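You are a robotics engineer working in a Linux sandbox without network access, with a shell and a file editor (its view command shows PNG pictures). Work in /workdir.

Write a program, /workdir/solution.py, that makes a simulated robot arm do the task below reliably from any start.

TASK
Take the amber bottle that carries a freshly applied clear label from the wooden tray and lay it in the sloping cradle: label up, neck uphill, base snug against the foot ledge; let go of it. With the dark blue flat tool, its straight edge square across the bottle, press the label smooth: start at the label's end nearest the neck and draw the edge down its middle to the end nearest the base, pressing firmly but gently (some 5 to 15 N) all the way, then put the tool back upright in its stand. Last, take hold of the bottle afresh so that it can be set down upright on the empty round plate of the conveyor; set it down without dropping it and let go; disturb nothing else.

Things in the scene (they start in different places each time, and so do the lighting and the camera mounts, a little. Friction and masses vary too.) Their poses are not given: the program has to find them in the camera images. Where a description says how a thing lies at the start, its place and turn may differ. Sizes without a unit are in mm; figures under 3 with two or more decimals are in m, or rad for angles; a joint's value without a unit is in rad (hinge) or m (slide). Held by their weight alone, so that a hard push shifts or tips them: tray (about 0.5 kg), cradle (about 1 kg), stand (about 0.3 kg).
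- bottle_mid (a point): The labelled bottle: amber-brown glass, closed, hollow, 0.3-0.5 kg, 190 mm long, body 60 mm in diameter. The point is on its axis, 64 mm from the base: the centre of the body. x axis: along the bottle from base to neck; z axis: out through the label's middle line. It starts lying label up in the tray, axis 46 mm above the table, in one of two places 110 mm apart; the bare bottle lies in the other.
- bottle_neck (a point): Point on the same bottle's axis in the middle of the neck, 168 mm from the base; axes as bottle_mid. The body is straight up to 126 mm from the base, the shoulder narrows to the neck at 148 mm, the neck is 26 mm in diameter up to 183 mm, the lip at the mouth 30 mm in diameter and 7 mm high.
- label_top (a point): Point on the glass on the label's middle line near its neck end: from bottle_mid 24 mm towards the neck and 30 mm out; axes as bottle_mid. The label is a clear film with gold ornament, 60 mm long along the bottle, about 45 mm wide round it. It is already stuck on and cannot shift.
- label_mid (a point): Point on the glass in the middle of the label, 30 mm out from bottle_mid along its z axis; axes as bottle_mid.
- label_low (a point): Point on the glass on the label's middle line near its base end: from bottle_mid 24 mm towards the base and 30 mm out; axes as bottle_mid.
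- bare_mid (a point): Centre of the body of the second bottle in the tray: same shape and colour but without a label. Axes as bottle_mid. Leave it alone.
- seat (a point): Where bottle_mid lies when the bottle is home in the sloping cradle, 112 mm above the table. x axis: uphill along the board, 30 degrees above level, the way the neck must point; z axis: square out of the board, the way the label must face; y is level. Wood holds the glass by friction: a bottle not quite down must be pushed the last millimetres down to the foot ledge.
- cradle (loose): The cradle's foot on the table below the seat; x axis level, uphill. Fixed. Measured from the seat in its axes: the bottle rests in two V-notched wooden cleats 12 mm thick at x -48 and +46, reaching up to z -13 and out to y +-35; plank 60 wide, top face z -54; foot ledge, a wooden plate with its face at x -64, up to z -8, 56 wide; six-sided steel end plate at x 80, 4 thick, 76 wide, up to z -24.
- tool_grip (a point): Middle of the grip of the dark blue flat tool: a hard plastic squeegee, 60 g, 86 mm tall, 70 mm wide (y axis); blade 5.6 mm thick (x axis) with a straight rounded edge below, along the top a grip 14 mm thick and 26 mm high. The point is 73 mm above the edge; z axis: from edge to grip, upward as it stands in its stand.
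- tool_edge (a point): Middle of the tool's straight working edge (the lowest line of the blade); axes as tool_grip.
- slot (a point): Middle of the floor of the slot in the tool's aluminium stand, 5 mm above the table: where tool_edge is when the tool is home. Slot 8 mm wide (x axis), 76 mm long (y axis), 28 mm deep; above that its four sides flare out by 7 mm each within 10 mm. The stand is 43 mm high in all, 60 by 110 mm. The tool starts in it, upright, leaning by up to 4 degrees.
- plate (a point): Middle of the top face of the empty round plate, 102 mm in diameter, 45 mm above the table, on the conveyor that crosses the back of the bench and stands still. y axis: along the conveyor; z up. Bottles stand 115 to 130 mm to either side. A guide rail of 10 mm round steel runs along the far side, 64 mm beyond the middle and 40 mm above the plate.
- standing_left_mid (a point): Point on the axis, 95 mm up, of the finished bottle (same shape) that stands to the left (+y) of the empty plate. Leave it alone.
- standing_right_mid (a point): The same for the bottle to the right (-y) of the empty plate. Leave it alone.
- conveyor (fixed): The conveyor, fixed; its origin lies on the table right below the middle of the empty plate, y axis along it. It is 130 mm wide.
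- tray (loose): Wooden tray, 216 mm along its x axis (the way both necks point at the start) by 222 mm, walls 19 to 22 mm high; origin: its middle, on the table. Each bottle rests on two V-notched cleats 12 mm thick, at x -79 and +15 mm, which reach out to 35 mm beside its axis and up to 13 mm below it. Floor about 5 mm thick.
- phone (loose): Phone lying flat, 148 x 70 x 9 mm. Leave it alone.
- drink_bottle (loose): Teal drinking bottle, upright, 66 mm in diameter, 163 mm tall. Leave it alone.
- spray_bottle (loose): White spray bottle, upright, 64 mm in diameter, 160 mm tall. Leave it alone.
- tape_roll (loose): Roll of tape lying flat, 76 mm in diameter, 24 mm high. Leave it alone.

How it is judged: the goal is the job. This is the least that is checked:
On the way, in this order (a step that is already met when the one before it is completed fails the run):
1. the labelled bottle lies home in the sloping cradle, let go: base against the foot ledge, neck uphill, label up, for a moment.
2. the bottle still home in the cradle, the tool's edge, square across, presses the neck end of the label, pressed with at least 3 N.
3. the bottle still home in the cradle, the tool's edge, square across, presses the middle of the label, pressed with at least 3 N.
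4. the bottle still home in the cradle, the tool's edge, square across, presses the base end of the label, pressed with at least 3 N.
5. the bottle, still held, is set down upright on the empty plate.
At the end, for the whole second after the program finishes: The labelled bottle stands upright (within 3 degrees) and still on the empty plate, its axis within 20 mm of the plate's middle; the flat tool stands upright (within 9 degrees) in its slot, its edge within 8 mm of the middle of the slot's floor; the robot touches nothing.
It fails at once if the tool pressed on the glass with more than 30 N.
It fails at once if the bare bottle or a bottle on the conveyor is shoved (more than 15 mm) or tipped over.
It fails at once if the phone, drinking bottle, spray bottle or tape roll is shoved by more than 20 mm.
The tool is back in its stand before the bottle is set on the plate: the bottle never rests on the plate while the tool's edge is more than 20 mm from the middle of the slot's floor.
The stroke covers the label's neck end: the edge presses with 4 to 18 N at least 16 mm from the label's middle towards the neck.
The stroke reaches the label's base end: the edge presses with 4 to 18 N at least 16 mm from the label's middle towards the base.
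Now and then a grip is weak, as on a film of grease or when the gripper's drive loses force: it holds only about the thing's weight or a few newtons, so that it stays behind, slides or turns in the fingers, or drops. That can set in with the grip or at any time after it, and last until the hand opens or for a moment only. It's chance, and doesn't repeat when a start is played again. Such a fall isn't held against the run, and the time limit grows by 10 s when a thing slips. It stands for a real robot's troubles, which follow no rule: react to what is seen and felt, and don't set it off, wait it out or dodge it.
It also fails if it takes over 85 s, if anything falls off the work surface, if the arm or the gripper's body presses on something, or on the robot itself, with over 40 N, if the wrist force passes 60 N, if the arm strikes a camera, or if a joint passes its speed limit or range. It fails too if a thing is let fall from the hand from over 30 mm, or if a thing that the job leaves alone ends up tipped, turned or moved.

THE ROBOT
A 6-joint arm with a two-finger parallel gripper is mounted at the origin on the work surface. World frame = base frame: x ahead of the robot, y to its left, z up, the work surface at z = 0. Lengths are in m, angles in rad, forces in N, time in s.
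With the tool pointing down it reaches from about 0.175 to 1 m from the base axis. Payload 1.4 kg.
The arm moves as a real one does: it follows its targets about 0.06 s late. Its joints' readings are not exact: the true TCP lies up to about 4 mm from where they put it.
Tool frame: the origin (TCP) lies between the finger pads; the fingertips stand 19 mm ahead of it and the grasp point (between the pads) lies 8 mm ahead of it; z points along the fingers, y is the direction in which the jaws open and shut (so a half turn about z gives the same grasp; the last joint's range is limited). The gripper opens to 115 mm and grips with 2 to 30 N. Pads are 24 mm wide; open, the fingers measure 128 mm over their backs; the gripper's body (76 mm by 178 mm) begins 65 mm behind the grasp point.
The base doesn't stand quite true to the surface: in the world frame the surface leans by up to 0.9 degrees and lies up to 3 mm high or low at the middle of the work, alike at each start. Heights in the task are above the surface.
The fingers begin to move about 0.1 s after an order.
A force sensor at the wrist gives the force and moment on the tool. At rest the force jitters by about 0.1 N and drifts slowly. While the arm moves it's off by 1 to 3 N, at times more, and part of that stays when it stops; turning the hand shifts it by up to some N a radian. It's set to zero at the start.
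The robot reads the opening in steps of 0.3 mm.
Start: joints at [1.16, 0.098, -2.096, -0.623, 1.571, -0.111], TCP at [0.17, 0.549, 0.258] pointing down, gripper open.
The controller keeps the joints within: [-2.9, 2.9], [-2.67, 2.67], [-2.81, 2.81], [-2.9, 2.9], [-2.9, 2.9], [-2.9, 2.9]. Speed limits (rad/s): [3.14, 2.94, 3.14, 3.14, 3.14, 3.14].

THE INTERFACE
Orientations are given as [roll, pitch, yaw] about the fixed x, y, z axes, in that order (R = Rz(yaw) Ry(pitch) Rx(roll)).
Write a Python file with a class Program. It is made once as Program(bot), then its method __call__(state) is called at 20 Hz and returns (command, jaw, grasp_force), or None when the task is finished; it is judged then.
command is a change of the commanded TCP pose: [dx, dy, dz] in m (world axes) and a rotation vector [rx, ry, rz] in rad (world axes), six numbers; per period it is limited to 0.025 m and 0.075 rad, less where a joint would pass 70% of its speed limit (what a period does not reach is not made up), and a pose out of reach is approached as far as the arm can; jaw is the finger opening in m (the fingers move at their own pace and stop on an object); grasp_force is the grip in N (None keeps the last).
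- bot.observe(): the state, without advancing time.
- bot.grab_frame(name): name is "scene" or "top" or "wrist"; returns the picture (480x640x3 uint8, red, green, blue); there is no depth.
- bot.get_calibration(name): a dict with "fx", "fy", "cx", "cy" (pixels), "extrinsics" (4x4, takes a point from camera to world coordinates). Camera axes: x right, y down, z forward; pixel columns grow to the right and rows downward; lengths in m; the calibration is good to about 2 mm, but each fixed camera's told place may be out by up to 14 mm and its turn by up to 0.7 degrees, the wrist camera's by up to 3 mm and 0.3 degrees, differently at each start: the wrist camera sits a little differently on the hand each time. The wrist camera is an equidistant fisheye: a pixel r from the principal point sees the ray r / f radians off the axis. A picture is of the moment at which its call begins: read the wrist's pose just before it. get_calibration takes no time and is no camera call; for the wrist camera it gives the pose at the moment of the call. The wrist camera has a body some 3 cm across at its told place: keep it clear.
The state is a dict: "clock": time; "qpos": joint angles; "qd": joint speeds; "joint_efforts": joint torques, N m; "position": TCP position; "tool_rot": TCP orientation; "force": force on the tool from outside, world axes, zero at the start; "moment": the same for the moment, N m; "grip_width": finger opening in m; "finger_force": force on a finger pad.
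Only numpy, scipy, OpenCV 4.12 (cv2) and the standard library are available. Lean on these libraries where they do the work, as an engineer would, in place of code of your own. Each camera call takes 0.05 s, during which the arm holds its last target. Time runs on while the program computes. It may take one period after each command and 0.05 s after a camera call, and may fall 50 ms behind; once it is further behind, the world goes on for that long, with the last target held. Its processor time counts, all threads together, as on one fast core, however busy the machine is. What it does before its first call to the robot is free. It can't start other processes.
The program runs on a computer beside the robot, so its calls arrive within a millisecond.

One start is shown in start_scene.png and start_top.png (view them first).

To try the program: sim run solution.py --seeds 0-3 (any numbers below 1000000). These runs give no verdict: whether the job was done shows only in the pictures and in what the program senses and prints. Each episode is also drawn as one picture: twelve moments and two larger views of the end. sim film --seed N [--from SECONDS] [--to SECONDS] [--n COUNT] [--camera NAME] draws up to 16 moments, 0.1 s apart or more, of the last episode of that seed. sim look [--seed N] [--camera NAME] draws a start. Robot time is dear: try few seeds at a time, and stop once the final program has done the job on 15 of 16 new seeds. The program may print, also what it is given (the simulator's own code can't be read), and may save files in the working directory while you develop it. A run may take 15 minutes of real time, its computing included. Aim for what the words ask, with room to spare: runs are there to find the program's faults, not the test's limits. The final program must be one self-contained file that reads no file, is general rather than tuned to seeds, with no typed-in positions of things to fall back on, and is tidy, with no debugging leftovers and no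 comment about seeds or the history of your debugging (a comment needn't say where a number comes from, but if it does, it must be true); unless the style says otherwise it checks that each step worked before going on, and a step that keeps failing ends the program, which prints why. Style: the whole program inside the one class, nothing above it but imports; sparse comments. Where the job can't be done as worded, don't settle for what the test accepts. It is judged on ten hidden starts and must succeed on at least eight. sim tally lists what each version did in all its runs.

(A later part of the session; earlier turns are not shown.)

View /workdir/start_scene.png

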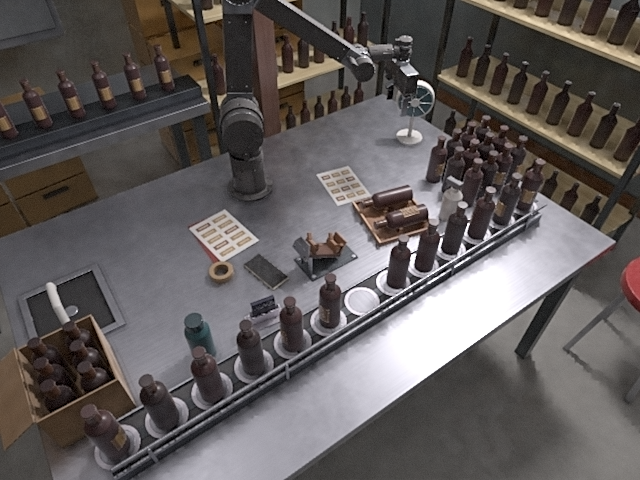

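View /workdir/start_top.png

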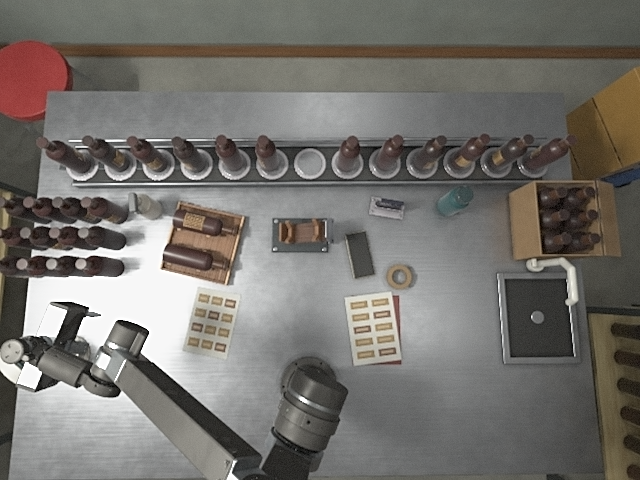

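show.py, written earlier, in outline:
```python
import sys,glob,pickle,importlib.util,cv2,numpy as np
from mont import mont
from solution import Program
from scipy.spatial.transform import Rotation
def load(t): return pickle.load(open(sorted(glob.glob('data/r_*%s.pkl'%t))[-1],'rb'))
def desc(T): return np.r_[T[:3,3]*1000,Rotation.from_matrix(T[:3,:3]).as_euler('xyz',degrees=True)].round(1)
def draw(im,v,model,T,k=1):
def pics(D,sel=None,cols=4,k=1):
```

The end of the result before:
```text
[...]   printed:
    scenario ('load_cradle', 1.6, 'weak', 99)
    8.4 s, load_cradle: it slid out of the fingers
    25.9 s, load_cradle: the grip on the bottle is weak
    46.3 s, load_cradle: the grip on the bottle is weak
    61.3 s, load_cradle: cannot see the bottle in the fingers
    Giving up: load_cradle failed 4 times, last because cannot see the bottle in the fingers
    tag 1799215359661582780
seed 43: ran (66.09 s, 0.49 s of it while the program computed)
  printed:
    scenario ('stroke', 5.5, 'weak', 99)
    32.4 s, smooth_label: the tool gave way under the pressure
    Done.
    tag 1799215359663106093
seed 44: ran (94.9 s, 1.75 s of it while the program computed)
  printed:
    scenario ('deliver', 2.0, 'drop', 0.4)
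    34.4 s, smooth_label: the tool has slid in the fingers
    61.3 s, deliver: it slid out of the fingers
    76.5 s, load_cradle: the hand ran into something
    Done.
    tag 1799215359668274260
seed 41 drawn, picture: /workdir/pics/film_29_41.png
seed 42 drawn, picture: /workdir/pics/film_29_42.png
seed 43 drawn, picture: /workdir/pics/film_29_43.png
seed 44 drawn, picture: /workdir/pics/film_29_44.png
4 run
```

```bash
cd /workdir && cat > brief.py <<'E'
from show import *
D=load(sys.argv[1]); t0=float(sys.argv[2]) if len(sys.argv)>2 else 0; t1=float(sys.argv[3]) if len(sys.argv)>3 else 999
o=[l for l in D['out'] if t0<=float(l.split()[0])<=t1]
for i,l in enumerate(o):
    w=l.split()
    if w[1]=='best_fit':
        g=[x for x in o if x.split()[:4]==w[:4]]
        if l is not max(g,key=lambda x:float(x.split()[-1])): continue
    print(l[:160])
E
python3 brief.py 3437 6; python3 show.py 3437 "list(range(5,25))" 5 1
```

View /workdir/m.png

```text
6.4 best_fit BOTTLE 3 [475.3, 235.0, 49.7, 0.5, -0.1, -87.5] d [0.4, 1.1, 0.2, 0.4, -0.1, -0.0] q 0.78
12.6 best_fit GLASS 5 [488.8, 232.2, 62.8, 0.1, 0.4, -87.2] d [3.4, 14.4, 0.9, -0.1, 0.5, 0.4] q 0.52
12.6 fit_bottle BOTTLE 5 [495.2, 231.2, 62.6, -27.2, 1.1, -87.2] d [1.3, 6.0, 2.0, -7.3, 0.7, 0.2] q 0.33
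12.6 fit_bottle BOTTLE 5 [428.6, -80.1, 113.4, -179.1, -30.0, -99.1] d [0.0, 0.0, -0.0, 0.0, 0.0, 0.0] q 0.0
14.6 search 6 0.91 [475.0, 115.0, 50.0, 0.0, 0.0, 90.0]
17.5 search 8 0.89 [475.0, 103.0, 30.0, 0.0, 0.0, 90.0]
17.5 search 8 0.9 [478.0, 109.0, 50.0, 0.0, 0.0, 85.0]
17.5 search 8 0.87 [472.0, 112.0, 90.0, 0.0, 0.0, 90.0]
17.5 best_fit GLASS 7 [475.0, 110.7, 48.5, -1.5, 3.5, 85.3] d [1.4, 3.0, -1.7, -6.1, 3.5, -0.0] q 0.97
17.5 fit_bottle BOTTLE 7 [474.8, 109.5, 46.9, -113.1, 7.3, 86.1] d [-1.2, 1.6, 0.5, -7.7, -1.8, 3.5] q 0.84
17.5 choose [475.9, 125.3, 44.9, 180.0, -7.3, -93.9]
22.6 best_fit BOTTLE 9 [475.5, 109.4, 48.1, 0.2, 7.4, 86.1] d [-0.1, -0.7, 1.1, 0.1, 0.0, 0.0] q 0.76
23.6 best_fit BOTTLE 10 [475.8, 110.3, 60.2, 0.1, 9.3, 86.1] d [-0.6, 0.0, 0.1, -0.0, 1.9, 0.0] q 0.73
23.6 fit_held BOTTLE 10 [475.8, 110.1, 60.0, 0.1, 9.7, 86.1] d [-0.2, 0.0, -0.2, -0.0, 0.4, 0.0] q 0.78
27.6 best_fit BOTTLE 11 [428.4, -83.9, 146.3, 20.2, -29.5, -98.8] d [-0.1, -0.2, 0.7, -0.0, 0.6, 0.0] q 0.7
27.6 fit_held BOTTLE 11 [428.5, -84.0, 146.1, 20.1, -29.4, -98.7] d [-0.1, -0.0, -0.2, -0.0, 0.1, 0.0] q 0.71
27.6 refit_cradle CRADLE 11 [425.6, -80.7, 113.7, 0.0, 0.0, -98.9] d [1.1, -2.8, 0.4, 0.0, 0.0, 0.2] q 0.96
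33.5 best_fit GLASS 12 [427.3, -83.8, 110.7, 1.5, -31.1, -101.0] d [1.0, 1.3, -0.1, -0.3, -1.1, -1.7] q 0.81
33.5 fit_bottle BOTTLE 12 [427.5, -84.1, 110.2, -178.8, -31.8, -101.0] d [0.0, -0.2, 0.6, -0.3, 0.7, -0.0] q 0.81
33.5 refit_cradle CRADLE 12 [427.4, -80.7, 113.7, 0.0, 0.0, -98.9] d [-0.3, 1.7, -0.0, 0.0, 0.0, -0.0] q 0.9
35.7 best_fit GLASS 13 [426.3, -83.5, 112.4, -0.4, -31.0, -99.6] d [0.8, -1.3, 2.1, 0.1, 0.8, 1.2] q 0.8
35.7 fit_bottle BOTTLE 13 [426.2, -84.4, 113.9, 179.7, -30.2, -99.5] d [1.6, -0.0, -0.8, 0.2, -0.9, -0.1] q 0.91
35.7 choose [423.9, -98.1, 122.0, 180.0, 30.2, 80.5]
38.0 best_fit BOTTLE 14 [426.8, -82.3, 112.2, -0.1, -30.2, -99.4] d [-2.7, 0.3, -0.4, -0.0, -0.0, 0.0] q 0.63
41.4 best_fit BOTTLE 16 [427.3, -85.7, 145.4, -48.0, -30.6, -98.2] d [-0.1, -0.1, -0.0, 0.0, -0.9, -0.0] q 0.91
41.4 fit_held BOTTLE 16 [427.4, -85.7, 145.5, -48.1, -30.7, -98.1] d [0.1, -0.0, 0.1, 0.0, -0.1, -0.0] q 0.94
41.4 refit_cradle CRADLE 16 [430.1, -81.6, 111.7, 0.1, 0.0, -99.0] d [0.5, 2.8, -2.0, 0.0, 0.0, -0.1] q 0.82
46.4 best_fit GLASS 17 [428.3, -81.6, 112.9, 0.6, -29.3, -99.4] d [-0.4, -1.8, 0.3, 0.1, 0.7, -0.4] q 0.85
46.4 fit_bottle BOTTLE 17 [428.3, -81.6, 113.0, -179.4, -29.0, -99.4] d [0.0, -0.0, -0.2, 0.0, -0.3, 0.0] q 0.85
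46.4 refit_cradle CRADLE 17 [429.2, -81.0, 113.3, 0.1, 0.0, -99.0] d [-0.4, -1.0, 1.6, -0.0, 0.0, -0.0] q 0.99
48.6 best_fit GLASS 18 [427.9, -84.8, 115.0, 0.3, -29.7, -99.5] d [3.8, 0.1, 0.1, -0.1, -0.7, -0.1] q 0.85
48.6 fit_bottle BOTTLE 18 [427.9, -84.8, 115.4, -179.7, -30.1, -99.5] d [0.1, -0.0, -0.3, 0.0, 0.4, -0.0] q 0.88
48.6 choose [425.6, -98.4, 123.4, -150.0, 10.1, 80.5]
50.9 best_fit BOTTLE 19 [428.2, -83.1, 114.8, -31.7, -30.1, -99.5] d [-1.8, -0.2, 0.4, -0.1, -0.0, 0.0] q 0.7
54.5 best_fit BOTTLE 21 [428.5, -85.1, 144.0, 26.7, -35.9, -102.5] d [-1.1, -0.1, 0.3, -0.3, 6.0, -0.0] q 0.78
54.5 fit_held BOTTLE 21 [429.0, -86.2, 142.2, 25.3, -31.4, -99.7] d [-0.2, -0.0, -0.4, 0.1, 0.3, 0.0] q 0.71
54.5 refit_cradle CRADLE 21 [424.6, -81.8, 112.6, 0.0, 0.0, -99.0] d [1.6, -4.5, -0.7, -0.0, -0.0, 0.0] q 0.89
59.5 best_fit GLASS 22 [425.7, -80.9, 112.9, 1.0, -30.3, -99.2] d [-2.3, 1.9, 0.9, -0.1, -0.3, -0.0] q 0.85
59.5 fit_bottle BOTTLE 22 [426.6, -80.8, 113.8, -111.9, -31.0, -99.5] d [0.3, -1.2, 0.6, -5.1, 0.5, -0.6] q 0.78
59.5 refit_cradle CRADLE 22 [426.1, -80.6, 113.4, 0.1, 0.1, -99.0] d [-1.4, 1.4, 0.9, 0.0, 0.0, -0.0] q 0.96
```

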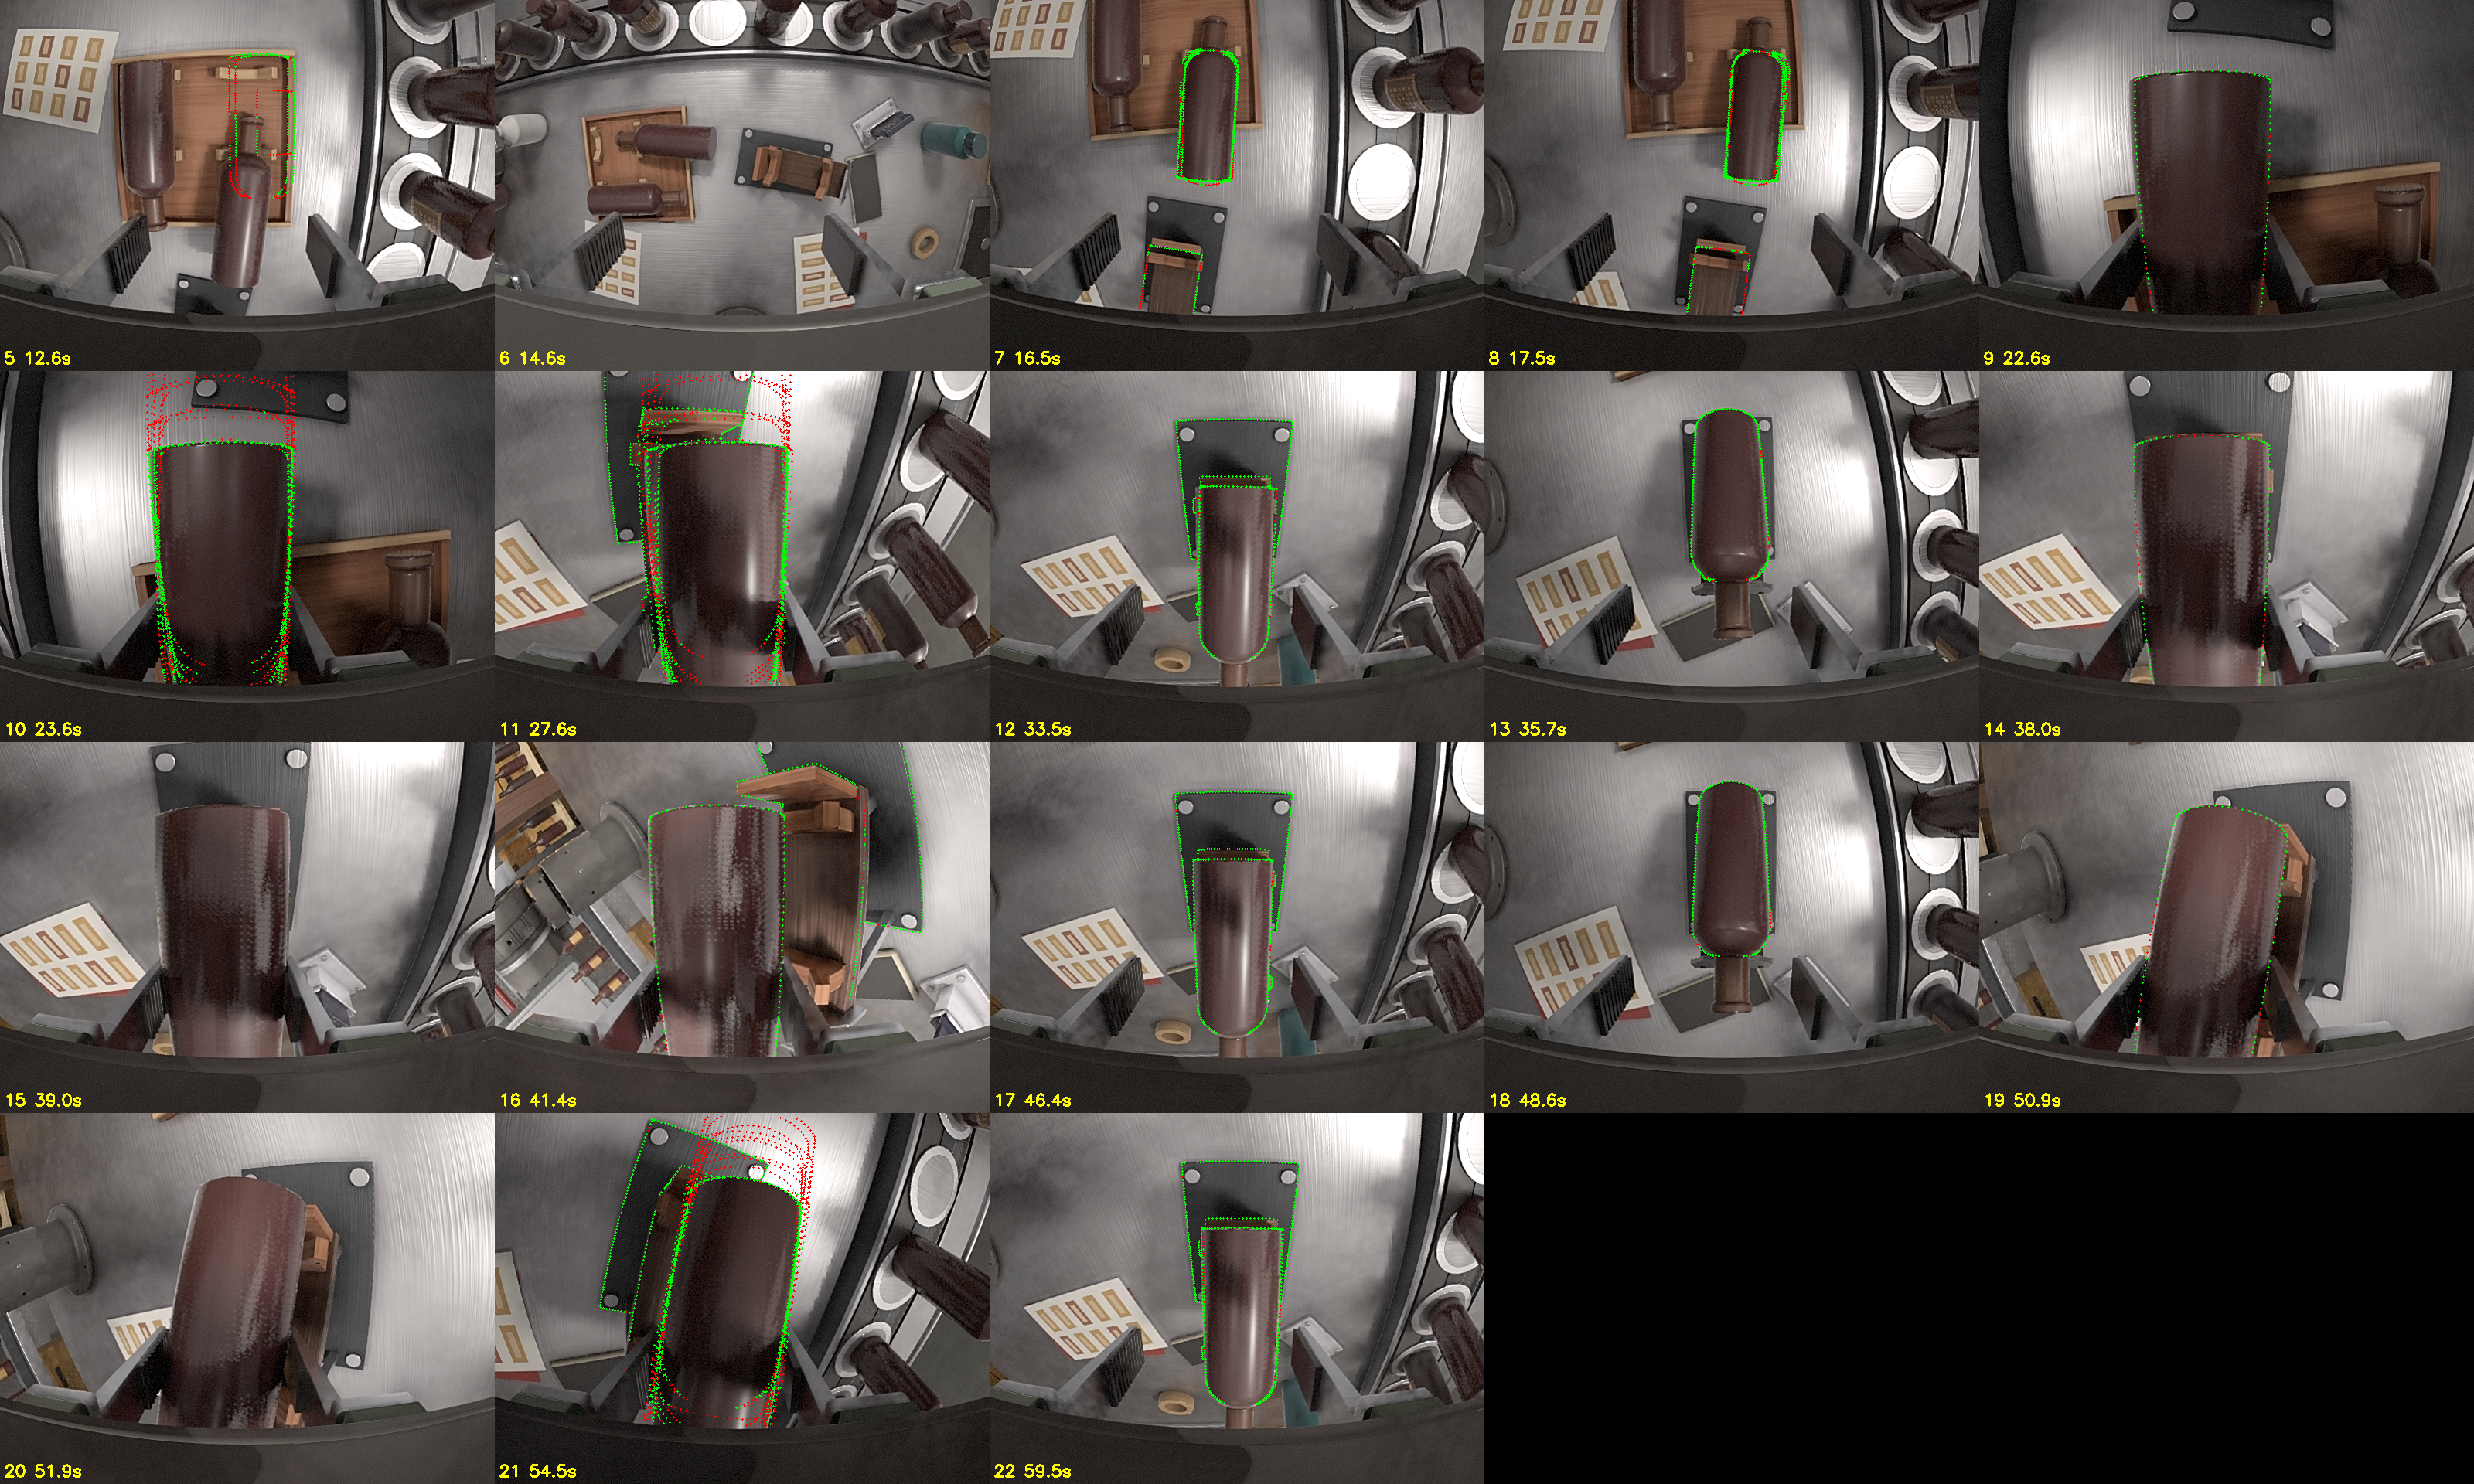

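```bash
cd /workdir && python3 brief.py 4260 14; python3 show.py 4260 t 22.5 28 3 | cut -c1-160; python3 show.py 4260 "list(range(7,27))" 5 1
```

View /workdir/m.png

```text
14.2 best_fit GLASS 6 [425.1, 62.0, 115.1, 0.5, -29.8, -84.1] d [0.1, -0.6, -0.1, 0.4, 0.1, -0.5] q 0.83
14.2 fit_bottle BOTTLE 6 [425.3, 61.8, 115.3, -2.3, -29.4, -83.8] d [0.3, 0.2, 0.1, 1.3, 0.4, 0.2] q 0.93
14.2 refit_cradle CRADLE 6 [426.5, 62.9, 115.0, 0.0, 0.0, -83.4] d [-0.3, 0.4, 0.3, 0.0, 0.0, 0.1] q 0.93
17.4 search 7 0.93 [513.7, -241.0, 85.0, 0.0, 0.0, 40.0]
17.4 best_fit STAND 7 [511.7, -241.7, 5.4, 0.0, 0.0, 41.8] d [-2.0, 0.8, 0.4, 0.0, 0.0, 1.8] q 0.78
17.4 inspect_stand TOOL 7 [510.0, -243.9, 78.0, -0.0, -0.0, 41.8] d [-4.7, 0.4, 0.0, -0.0, -0.0, 0.0] q 0.84
17.4 choose [512.1, -242.0, 83.0, 180.0, 0.0, -48.2]
19.2 smooth_label TOOL 8 [510.9, -243.3, 78.0, -0.0, -0.0, 41.8] d [-1.9, -0.0, -0.0, -0.0, -0.0, 0.0] q 0.85
21.9 stroke BOTTLE 9 [422.7, 63.9, 114.5, -2.5, -29.4, -83.9] d [-2.4, -2.4, 0.4, -0.3, -0.0, -0.0] q 0.75
27.8 best_fit BLADE 10 [510.3, -243.5, 147.8, -10.0, 0.0, 41.7] d [0.1, 0.1, 0.9, -1.9, 0.0, 0.0] q 0.6
34.4 search 11 0.94 [508.9, -241.5, 85.0, 0.0, 0.0, 41.8]
34.4 best_fit STAND 11 [511.9, -241.6, 5.4, -0.0, 0.0, 41.8] d [0.2, -0.1, -0.0, -0.0, 0.0, 0.0] q 0.85
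34.4 inspect_stand TOOL 11 [509.7, -243.4, 78.1, 0.0, -0.0, 41.7] d [-0.7, -1.9, 0.1, 0.0, -0.0, -0.0] q 0.79
35.4 search 12 0.93 [510.4, -243.0, 85.0, 0.0, 0.0, 41.8]
35.4 best_fit STAND 12 [513.3, -243.4, 5.5, -0.0, 0.0, 41.9] d [-0.2, -2.2, 0.2, -0.0, 0.0, 0.2] q 0.7
35.4 inspect_stand TOOL 12 [513.5, -241.0, 78.1, 0.0, 0.0, 41.9] d [3.6, -0.6, 0.1, 0.0, 0.0, -0.0] q 0.92
35.4 choose [512.2, -242.2, 83.0, 180.0, 0.0, -48.1]
37.4 smooth_label TOOL 13 [510.8, -244.0, 78.0, -0.0, -0.0, 41.9] d [-2.1, 0.2, -0.0, -0.0, -0.0, -0.0] q 0.85
40.1 stroke BOTTLE 14 [422.9, 64.0, 114.6, -2.2, -29.4, -83.8] d [-2.4, -2.2, 0.5, 0.1, -0.0, -0.0] q 0.71
53.0 search 15 0.94 [511.8, -244.7, 85.0, 0.0, 0.0, 41.9]
53.0 best_fit STAND 15 [512.1, -241.6, 5.1, 0.0, -0.0, 41.2] d [2.1, 2.4, 0.1, 0.0, -0.0, 5.0] q 0.8
53.0 inspect_stand TOOL 15 [515.3, -242.8, 78.1, 0.0, 0.0, 41.3] d [3.9, -0.8, 0.1, 0.0, 0.0, 0.0] q 1.0
55.4 search 16 0.98 [685.0, -54.0, 45.0, 0.0, 0.0, 0.0]
55.4 inspect_plate PLATE 16 [676.1, -55.0, 45.9, 0.0, -0.0, -0.0] d [-8.9, -1.0, 0.9, 0.0, -0.0, -0.0] q 1.0
56.7 deliver BOTTLE 17 [425.8, 60.7, 115.4, -1.5, -29.4, -83.8] d [1.1, 0.5, -0.4, 0.8, -0.0, 0.0] q 0.72
58.6 best_fit BOTTLE 18 [426.1, 60.4, 113.4, 1.9, -29.4, -83.8] d [-0.7, 0.2, -2.0, 1.9, 0.0, -0.0] q 0.91
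64.5 fit_bottle BOTTLE 20 [430.6, 60.3, 130.9, 21.6, -29.2, -86.4] d [0.7, 2.4, 3.5, 5.2, -0.3, -2.2] q 0.29
64.5 best_fit GLASS 20 [427.6, 55.3, 118.2, -0.7, -30.2, -83.1] d [8.3, 0.2, -1.1, -0.0, -0.2, 0.3] q 0.28
64.5 fit_bottle BOTTLE 20 [426.8, 56.3, 121.3, 10.7, -29.9, -85.9] d [0.6, -0.0, 3.3, -2.0, -0.2, -2.4] q 0.3
66.6 search 21 0.91 [556.1, 145.0, 50.0, 0.0, 0.0, -110.0]
69.2 search 23 0.94 [559.0, 144.0, 30.0, 0.0, 0.0, -110.0]
69.2 search 23 0.93 [561.8, 142.9, 50.0, 0.0, 0.0, -110.0]
69.2 search 23 0.86 [564.6, 141.9, 90.0, 0.0, 0.0, -110.0]
69.2 best_fit GLASS 22 [558.2, 142.0, 30.8, 2.9, -0.4, -108.5] d [2.1, 0.1, 0.8, -2.2, -0.2, 1.5] q 0.98
69.2 fit_bottle BOTTLE 22 [558.2, 142.0, 30.8, -174.3, -0.4, -108.4] d [-0.0, 0.0, 0.0, 2.8, 0.1, -0.1] q 0.98
69.2 choose [553.2, 126.9, 39.0, 165.0, 0.4, 71.6]
72.0 best_fit BOTTLE 24 [559.6, 143.1, 31.5, 14.8, -0.4, -108.4] d [-1.5, 1.1, 0.4, -0.2, 0.0, 0.0] q 0.54
75.4 best_fit BOTTLE 26 [429.4, 58.7, 146.9, -0.0, -41.2, -83.4] d [-0.4, -0.1, 1.1, -0.0, 1.4, 0.0] q 0.59
75.4 fit_held BOTTLE 26 [429.3, 59.1, 148.2, -0.1, -40.2, -83.4] d [0.5, -0.0, 1.2, -0.1, 1.0, 0.0] q 0.56
75.4 refit_cradle CRADLE 26 [425.5, 58.9, 115.7, 0.0, 0.0, -83.7] d [3.9, -1.4, 0.7, -0.0, -0.0, -0.3] q 0.38
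79.4 fit_bottle BOTTLE 27 [428.8, 55.6, 145.7, -178.8, -41.6, -87.3] d [-1.2, -0.0, 0.6, 0.2, 0.4, 0.2] q 0.43
79.4 best_fit GLASS 27 [431.7, 57.8, 116.4, -1.4, -30.7, -82.8] d [5.7, 4.6, -1.5, 0.5, -0.7, 0.5] q 0.87
79.4 fit_bottle BOTTLE 27 [431.7, 57.7, 116.6, 179.0, -30.9, -82.7] d [0.2, -0.0, -0.1, 0.4, 0.2, -0.1] q 0.86
80.8 search 28 0.98 [687.1, -56.0, 45.9, 0.0, -0.0, -0.0]
80.8 inspect_plate PLATE 28 [678.6, -56.4, 46.6, 0.0, -0.0, -0.0] d [-8.5, -0.4, 0.7, 0.0, -0.0, -0.0] q 1.0
82.0 deliver BOTTLE 29 [431.8, 57.7, 116.6, 179.1, -30.9, -82.7] d [-0.0, -0.1, 0.1, 0.0, 0.0, -0.0] q 0.89
83.9 best_fit BOTTLE 30 [434.5, 59.0, 115.9, -0.2, -30.9, -82.7] d [-1.1, 2.8, -0.1, -0.4, 0.0, -0.0] q 0.88
84.9 best_fit BOTTLE 31 [431.7, 62.9, 126.1, -0.0, -30.3, -82.7] d [-0.9, 0.2, -1.0, -0.1, 0.6, -0.0] q 0.86
84.9 fit_held BOTTLE 31 [431.8, 62.8, 125.2, -0.1, -29.3, -82.7] d [-0.4, 0.1, -0.8, -0.0, 1.0, -0.0] q 0.82
88.0 best_fit BOTTLE 32 [677.3, -55.1, 239.7, -171.7, -89.5, -8.1] d [-1.1, -0.4, -1.0, 0.1, -0.5, 0.0] q 0.87
88.0 fit_held BOTTLE 32 [677.0, -55.0, 239.3, -172.5, -89.4, -7.3] d [-0.4, -0.1, -0.4, -0.1, -0.1, 0.0] q 0.9
89.5 best_fit BOTTLE 33 [679.0, -55.1, 136.2, -162.9, -89.8, -17.0] d [0.1, -0.0, 0.0, -0.1, -0.2, 0.0] q 0.9
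89.5 fit_held BOTTLE 33 [679.0, -55.1, 136.2, -156.6, -89.9, -23.4] d [0.0, -0.0, 0.0, -0.1, 0.0, 0.0] q 0.9
93.5 best_fit GLASS 34 [678.6, -56.1, 111.3, -106.7, -89.7, -77.3] d [1.2, 0.6, -0.2, 0.0, -0.1, 0.3] q 0.93
93.5 fit_bottle BOTTLE 34 [678.5, -56.1, 111.4, 62.5, -89.6, -66.5] d [0.1, 0.0, 0.1, -0.0, 0.1, -0.1] q 0.93
22.51 [420.5 103.2 239.7] [ 0.2 -1.3 -2.8] F [-0.2  0.1 -0.4] M [32.4  2.9  0.1] w 13.9 ff 7.7 smooth_label:240 stroke:264 comply:580
22.66 [420.8 101.7 236.4] [ 0.  -1.2 -2.9] F [-0.   0.3  0.1] M [32.   2.6  0.1] w 13.9 ff 7.7 smooth_label:240 stroke:264 comply:580
22.81 [420.9 100.1 233. ] [ 0.  -1.2 -2.9] F [-0.2  0.2 -0. ] M [32.3  2.9 -0.3] w 13.9 ff 7.7 smooth_label:240 stroke:264 comply:580
22.96 [421.1  98.4 229.5] [ 0.  -0.9 -2.1] F [-0.  -0.1 -0.1] M [32.6  2.6 -0.7] w 13.9 ff 7.7 smooth_label:240 stroke:264 comply:580
23.11 [421.   97.4 227. ] [ 0.2 -0.3 -0.7] F [ 0.  -0.2  0. ] M [32.8  3.4 -0.9] w 13.9 ff 7.7 smooth_label:240 stroke:264 comply:580
23.26 [421.5  97.1 226.8] [-0.2 -0.5 -1.6] F [ 0.1 -0.   0.2] M [31.6  2.9  1. ] w 13.9 ff 7.7 smooth_label:240 stroke:264 comply:580
23.41 [421.4  96.6 225.6] [-0.1 -0.5 -1.4] F [-0.  -0.2 -0. ] M [31.4  3.8  0.4] w 13.9 ff 7.7 smooth_label:240 stroke:264 comply:580
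23.56 [421.4  96.  224.4] [-0.  -0.5 -1.2] F [-0.1  0.   0.1] M [32.1  3.1  0. ] w 13.9 ff 7.7 smooth_label:240 stroke:264 comply:580
23.71 [421.5  95.4 223.3] [-0.  -0.5 -1.2] F [ 0.1 -0.1  0.1] M [31.7  3.3 -0.2] w 13.9 ff 7.7 smooth_label:240 stroke:264 comply:580
23.86 [421.6  94.9 222.3] [-0.1 -0.5 -1.3] F [-0.1  0.3  0.9] M [30.9  4.5 -1.4] w 13.9 ff 7.7 smooth_label:240 stroke:264 comply:580
24.01 [421.8  94.4 221.5] [-0.3 -0.6 -1.6] F [-0.   0.6  1.1] M [32.5  2.3  0. ] w 13.9 ff 7.7 smooth_label:240 stroke:264 comply:580
24.16 [421.8  93.7 220.3] [-0.1 -0.6 -1.4] F [0.  0.5 1.2] M [28.1  1.4  0.5] w 13.9 ff 7.7 smooth_label:240 stroke:264 comply:580
24.31 [421.8  93.1 219.1] [-0.  -0.5 -1.3] F [0.  0.6 0.9] M [25.5  2.8 -0.7] w 13.9 ff 7.7 smooth_label:240 stroke:264 comply:580
24.46 [421.8  92.5 218.1] [-0.  -0.5 -1.3] F [-0.   0.5  1.1] M [24.8  2.8 -0.8] w 13.9 ff 7.7 smooth_label:240 stroke:264 comply:580
24.61 [421.9  91.9 217. ] [-0.  -0.5 -1.2] F [0.2 0.4 1. ] M [25.1  1.2 -0.5] w 13.9 ff 7.7 smooth_label:240 stroke:264 comply:580
24.76 [421.9  91.4 216. ] [-0.1  0.7  0.8] F [0.1 0.2 1.1] M [24.6  1.4  1. ] w 13.9 ff 7.7 smooth_label:240 stroke:275 move:538
24.91 [420.4  92.1 216.3] [0.7 5.8 9.5] F [-0.1 -0.5 -0.4] M [32.7  3.8 -1.2] w 13.9 ff 7.7 smooth_label:240 stroke:275 move:538
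25.06 [419.8  99.5 228.2] [ 0.3  7.1 11.3] F [ 0.7 -0.3 -0.4] M [32.1  2.9  0.3] w 13.9 ff 7.7 smooth_label:240 stroke:275 move:538
25.21 [420.4 108.4 243.9] [-0.8  2.5  2.3] F [0.3 0.8 0.3] M [31.2  2.1  0.5] w 13.9 ff 7.7 smooth_label:240 stroke:275 move:538
25.36 [420.  111.5 248.2] [-0.5 -0.2 -1.1] F [ 0.1  0.1 -0. ] M [31.7  3.5  0.5] w 13.9 ff 7.7 smooth_label:242 stow_tool:289 move:538
25.51 [419.  111.2 247.5] [0.5 0.1 6. ] F [ 0.1 -0.1 -0.5] M [32.5  3.5 -0.2] w 13.9 ff 7.7 smooth_label:242 stow_tool:289 move:538
25.66 [418.3 110.9 254.6] [ 1.4 -0.2 14.3] F [ 0.4  0.  -0.8] M [33.7  2.8 -0.3] w 13.9 ff 7.7 smooth_label:242 stow_tool:289 move:538
25.81 [420.  110.  274.6] [ 2.4 -9.4 13.3] F [-0.2  0.7 -0.4] M [35.5  3.7 -0.5] w 13.9 ff 7.7 smooth_label:242 stow_tool:289 move:538
25.96 [424.3  95.9 294.9] [  4.7 -20.8   8.5] F [0.2 0.7 0.6] M [33.7  4.3 -0.1] w 13.9 ff 7.7 smooth_label:242 stow_tool:289 move:538
26.11 [432.2  66.  309.3] [  7.4 -31.5   0.4] F [-0.5  0.5  0.8] M [30.2  3.4 -1.3] w 13.9 ff 7.7 smooth_label:242 stow_tool:289 move:538
26.26 [443.6  21.3 313.7] [  9.1 -37.   -3.7] F [-1.  -0.6  0.9] M [24.9  2.9  0.1] w 13.9 ff 7.7 smooth_label:242 stow_tool:289 move:538
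26.41 [455.4 -30.5 312.2] [ 10.6 -36.   -2.2] F [-1.6  0.6  0.1] M [18.8  2.4 -0.1] w 13.9 ff 7.7 smooth_label:242 stow_tool:289 move:538
26.56 [468.6 -81.6 311.9] [ 10.6 -35.7  -1.9] F [-0.5 -0.4 -0.9] M [14.   0.9 -0.3] w 13.9 ff 7.7 smooth_label:242 stow_tool:289 move:538
26.71 [ 482.3 -132.5  312.3] [ 10.  -34.7  -3.2] F [-0.3 -1.4  0.5] M [ 8.3  0.3 -0.2] w 13.9 ff 7.7 smooth_label:242 stow_tool:289 move:538
26.86 [ 495.6 -181.6  310.9] [  7.1 -25.5 -13. ] F [-0.1 -0.3 -0.2] M [-0.3 -1.1 -1.3] w 13.9 ff 7.7 smooth_label:242 stow_tool:289 move:538
27.01 [ 505.7 -218.2  296.2] [  3.4 -13.6 -25.4] F [ 0.1 -1.5  0.6] M [-4.5 -1.4 -0.6] w 13.9 ff 7.7 smooth_label:242 stow_tool:289 move:538
27.16 [ 511.4 -238.4  264.6] [  0.2  -2.7 -35.8] F [-0.2 -1.9  0.8] M [-6.8 -1.2 -2. ] w 13.9 ff 7.7 smooth_label:242 stow_tool:289 move:538
27.31 [ 512.8 -243.8  219.9] [ -1.1   2.1 -31.8] F [ 0.4 -1.4 -0.4] M [-4.4 -1.8 -1.1] w 13.9 ff 7.7 smooth_label:242 stow_tool:289 move:538
27.46 [ 510.5 -242.3  178.6] [  1.3   0.6 -16.2] F [-0.3 -0.8 -0.8] M [-1.6  0.3 -0.9] w 13.9 ff 7.7 smooth_label:242 stow_tool:289 move:538
27.61 [ 510.8 -242.4  157.4] [ 0.9  0.8 -4.8] F [ 0.1 -0.9 -0.4] M [-2.1 -2.1 -1. ] w 13.9 ff 7.7 smooth_label:242 stow_tool:289 move:538
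27.76 [ 511.5 -242.5  152.4] [ 0.2  0.8 -0.4] F [-0.3 -0.4 -0.1] M [-2.7 -0.2 -1.4] w 13.9 ff 7.7 stow_tool:289 move:540 settle:565
```

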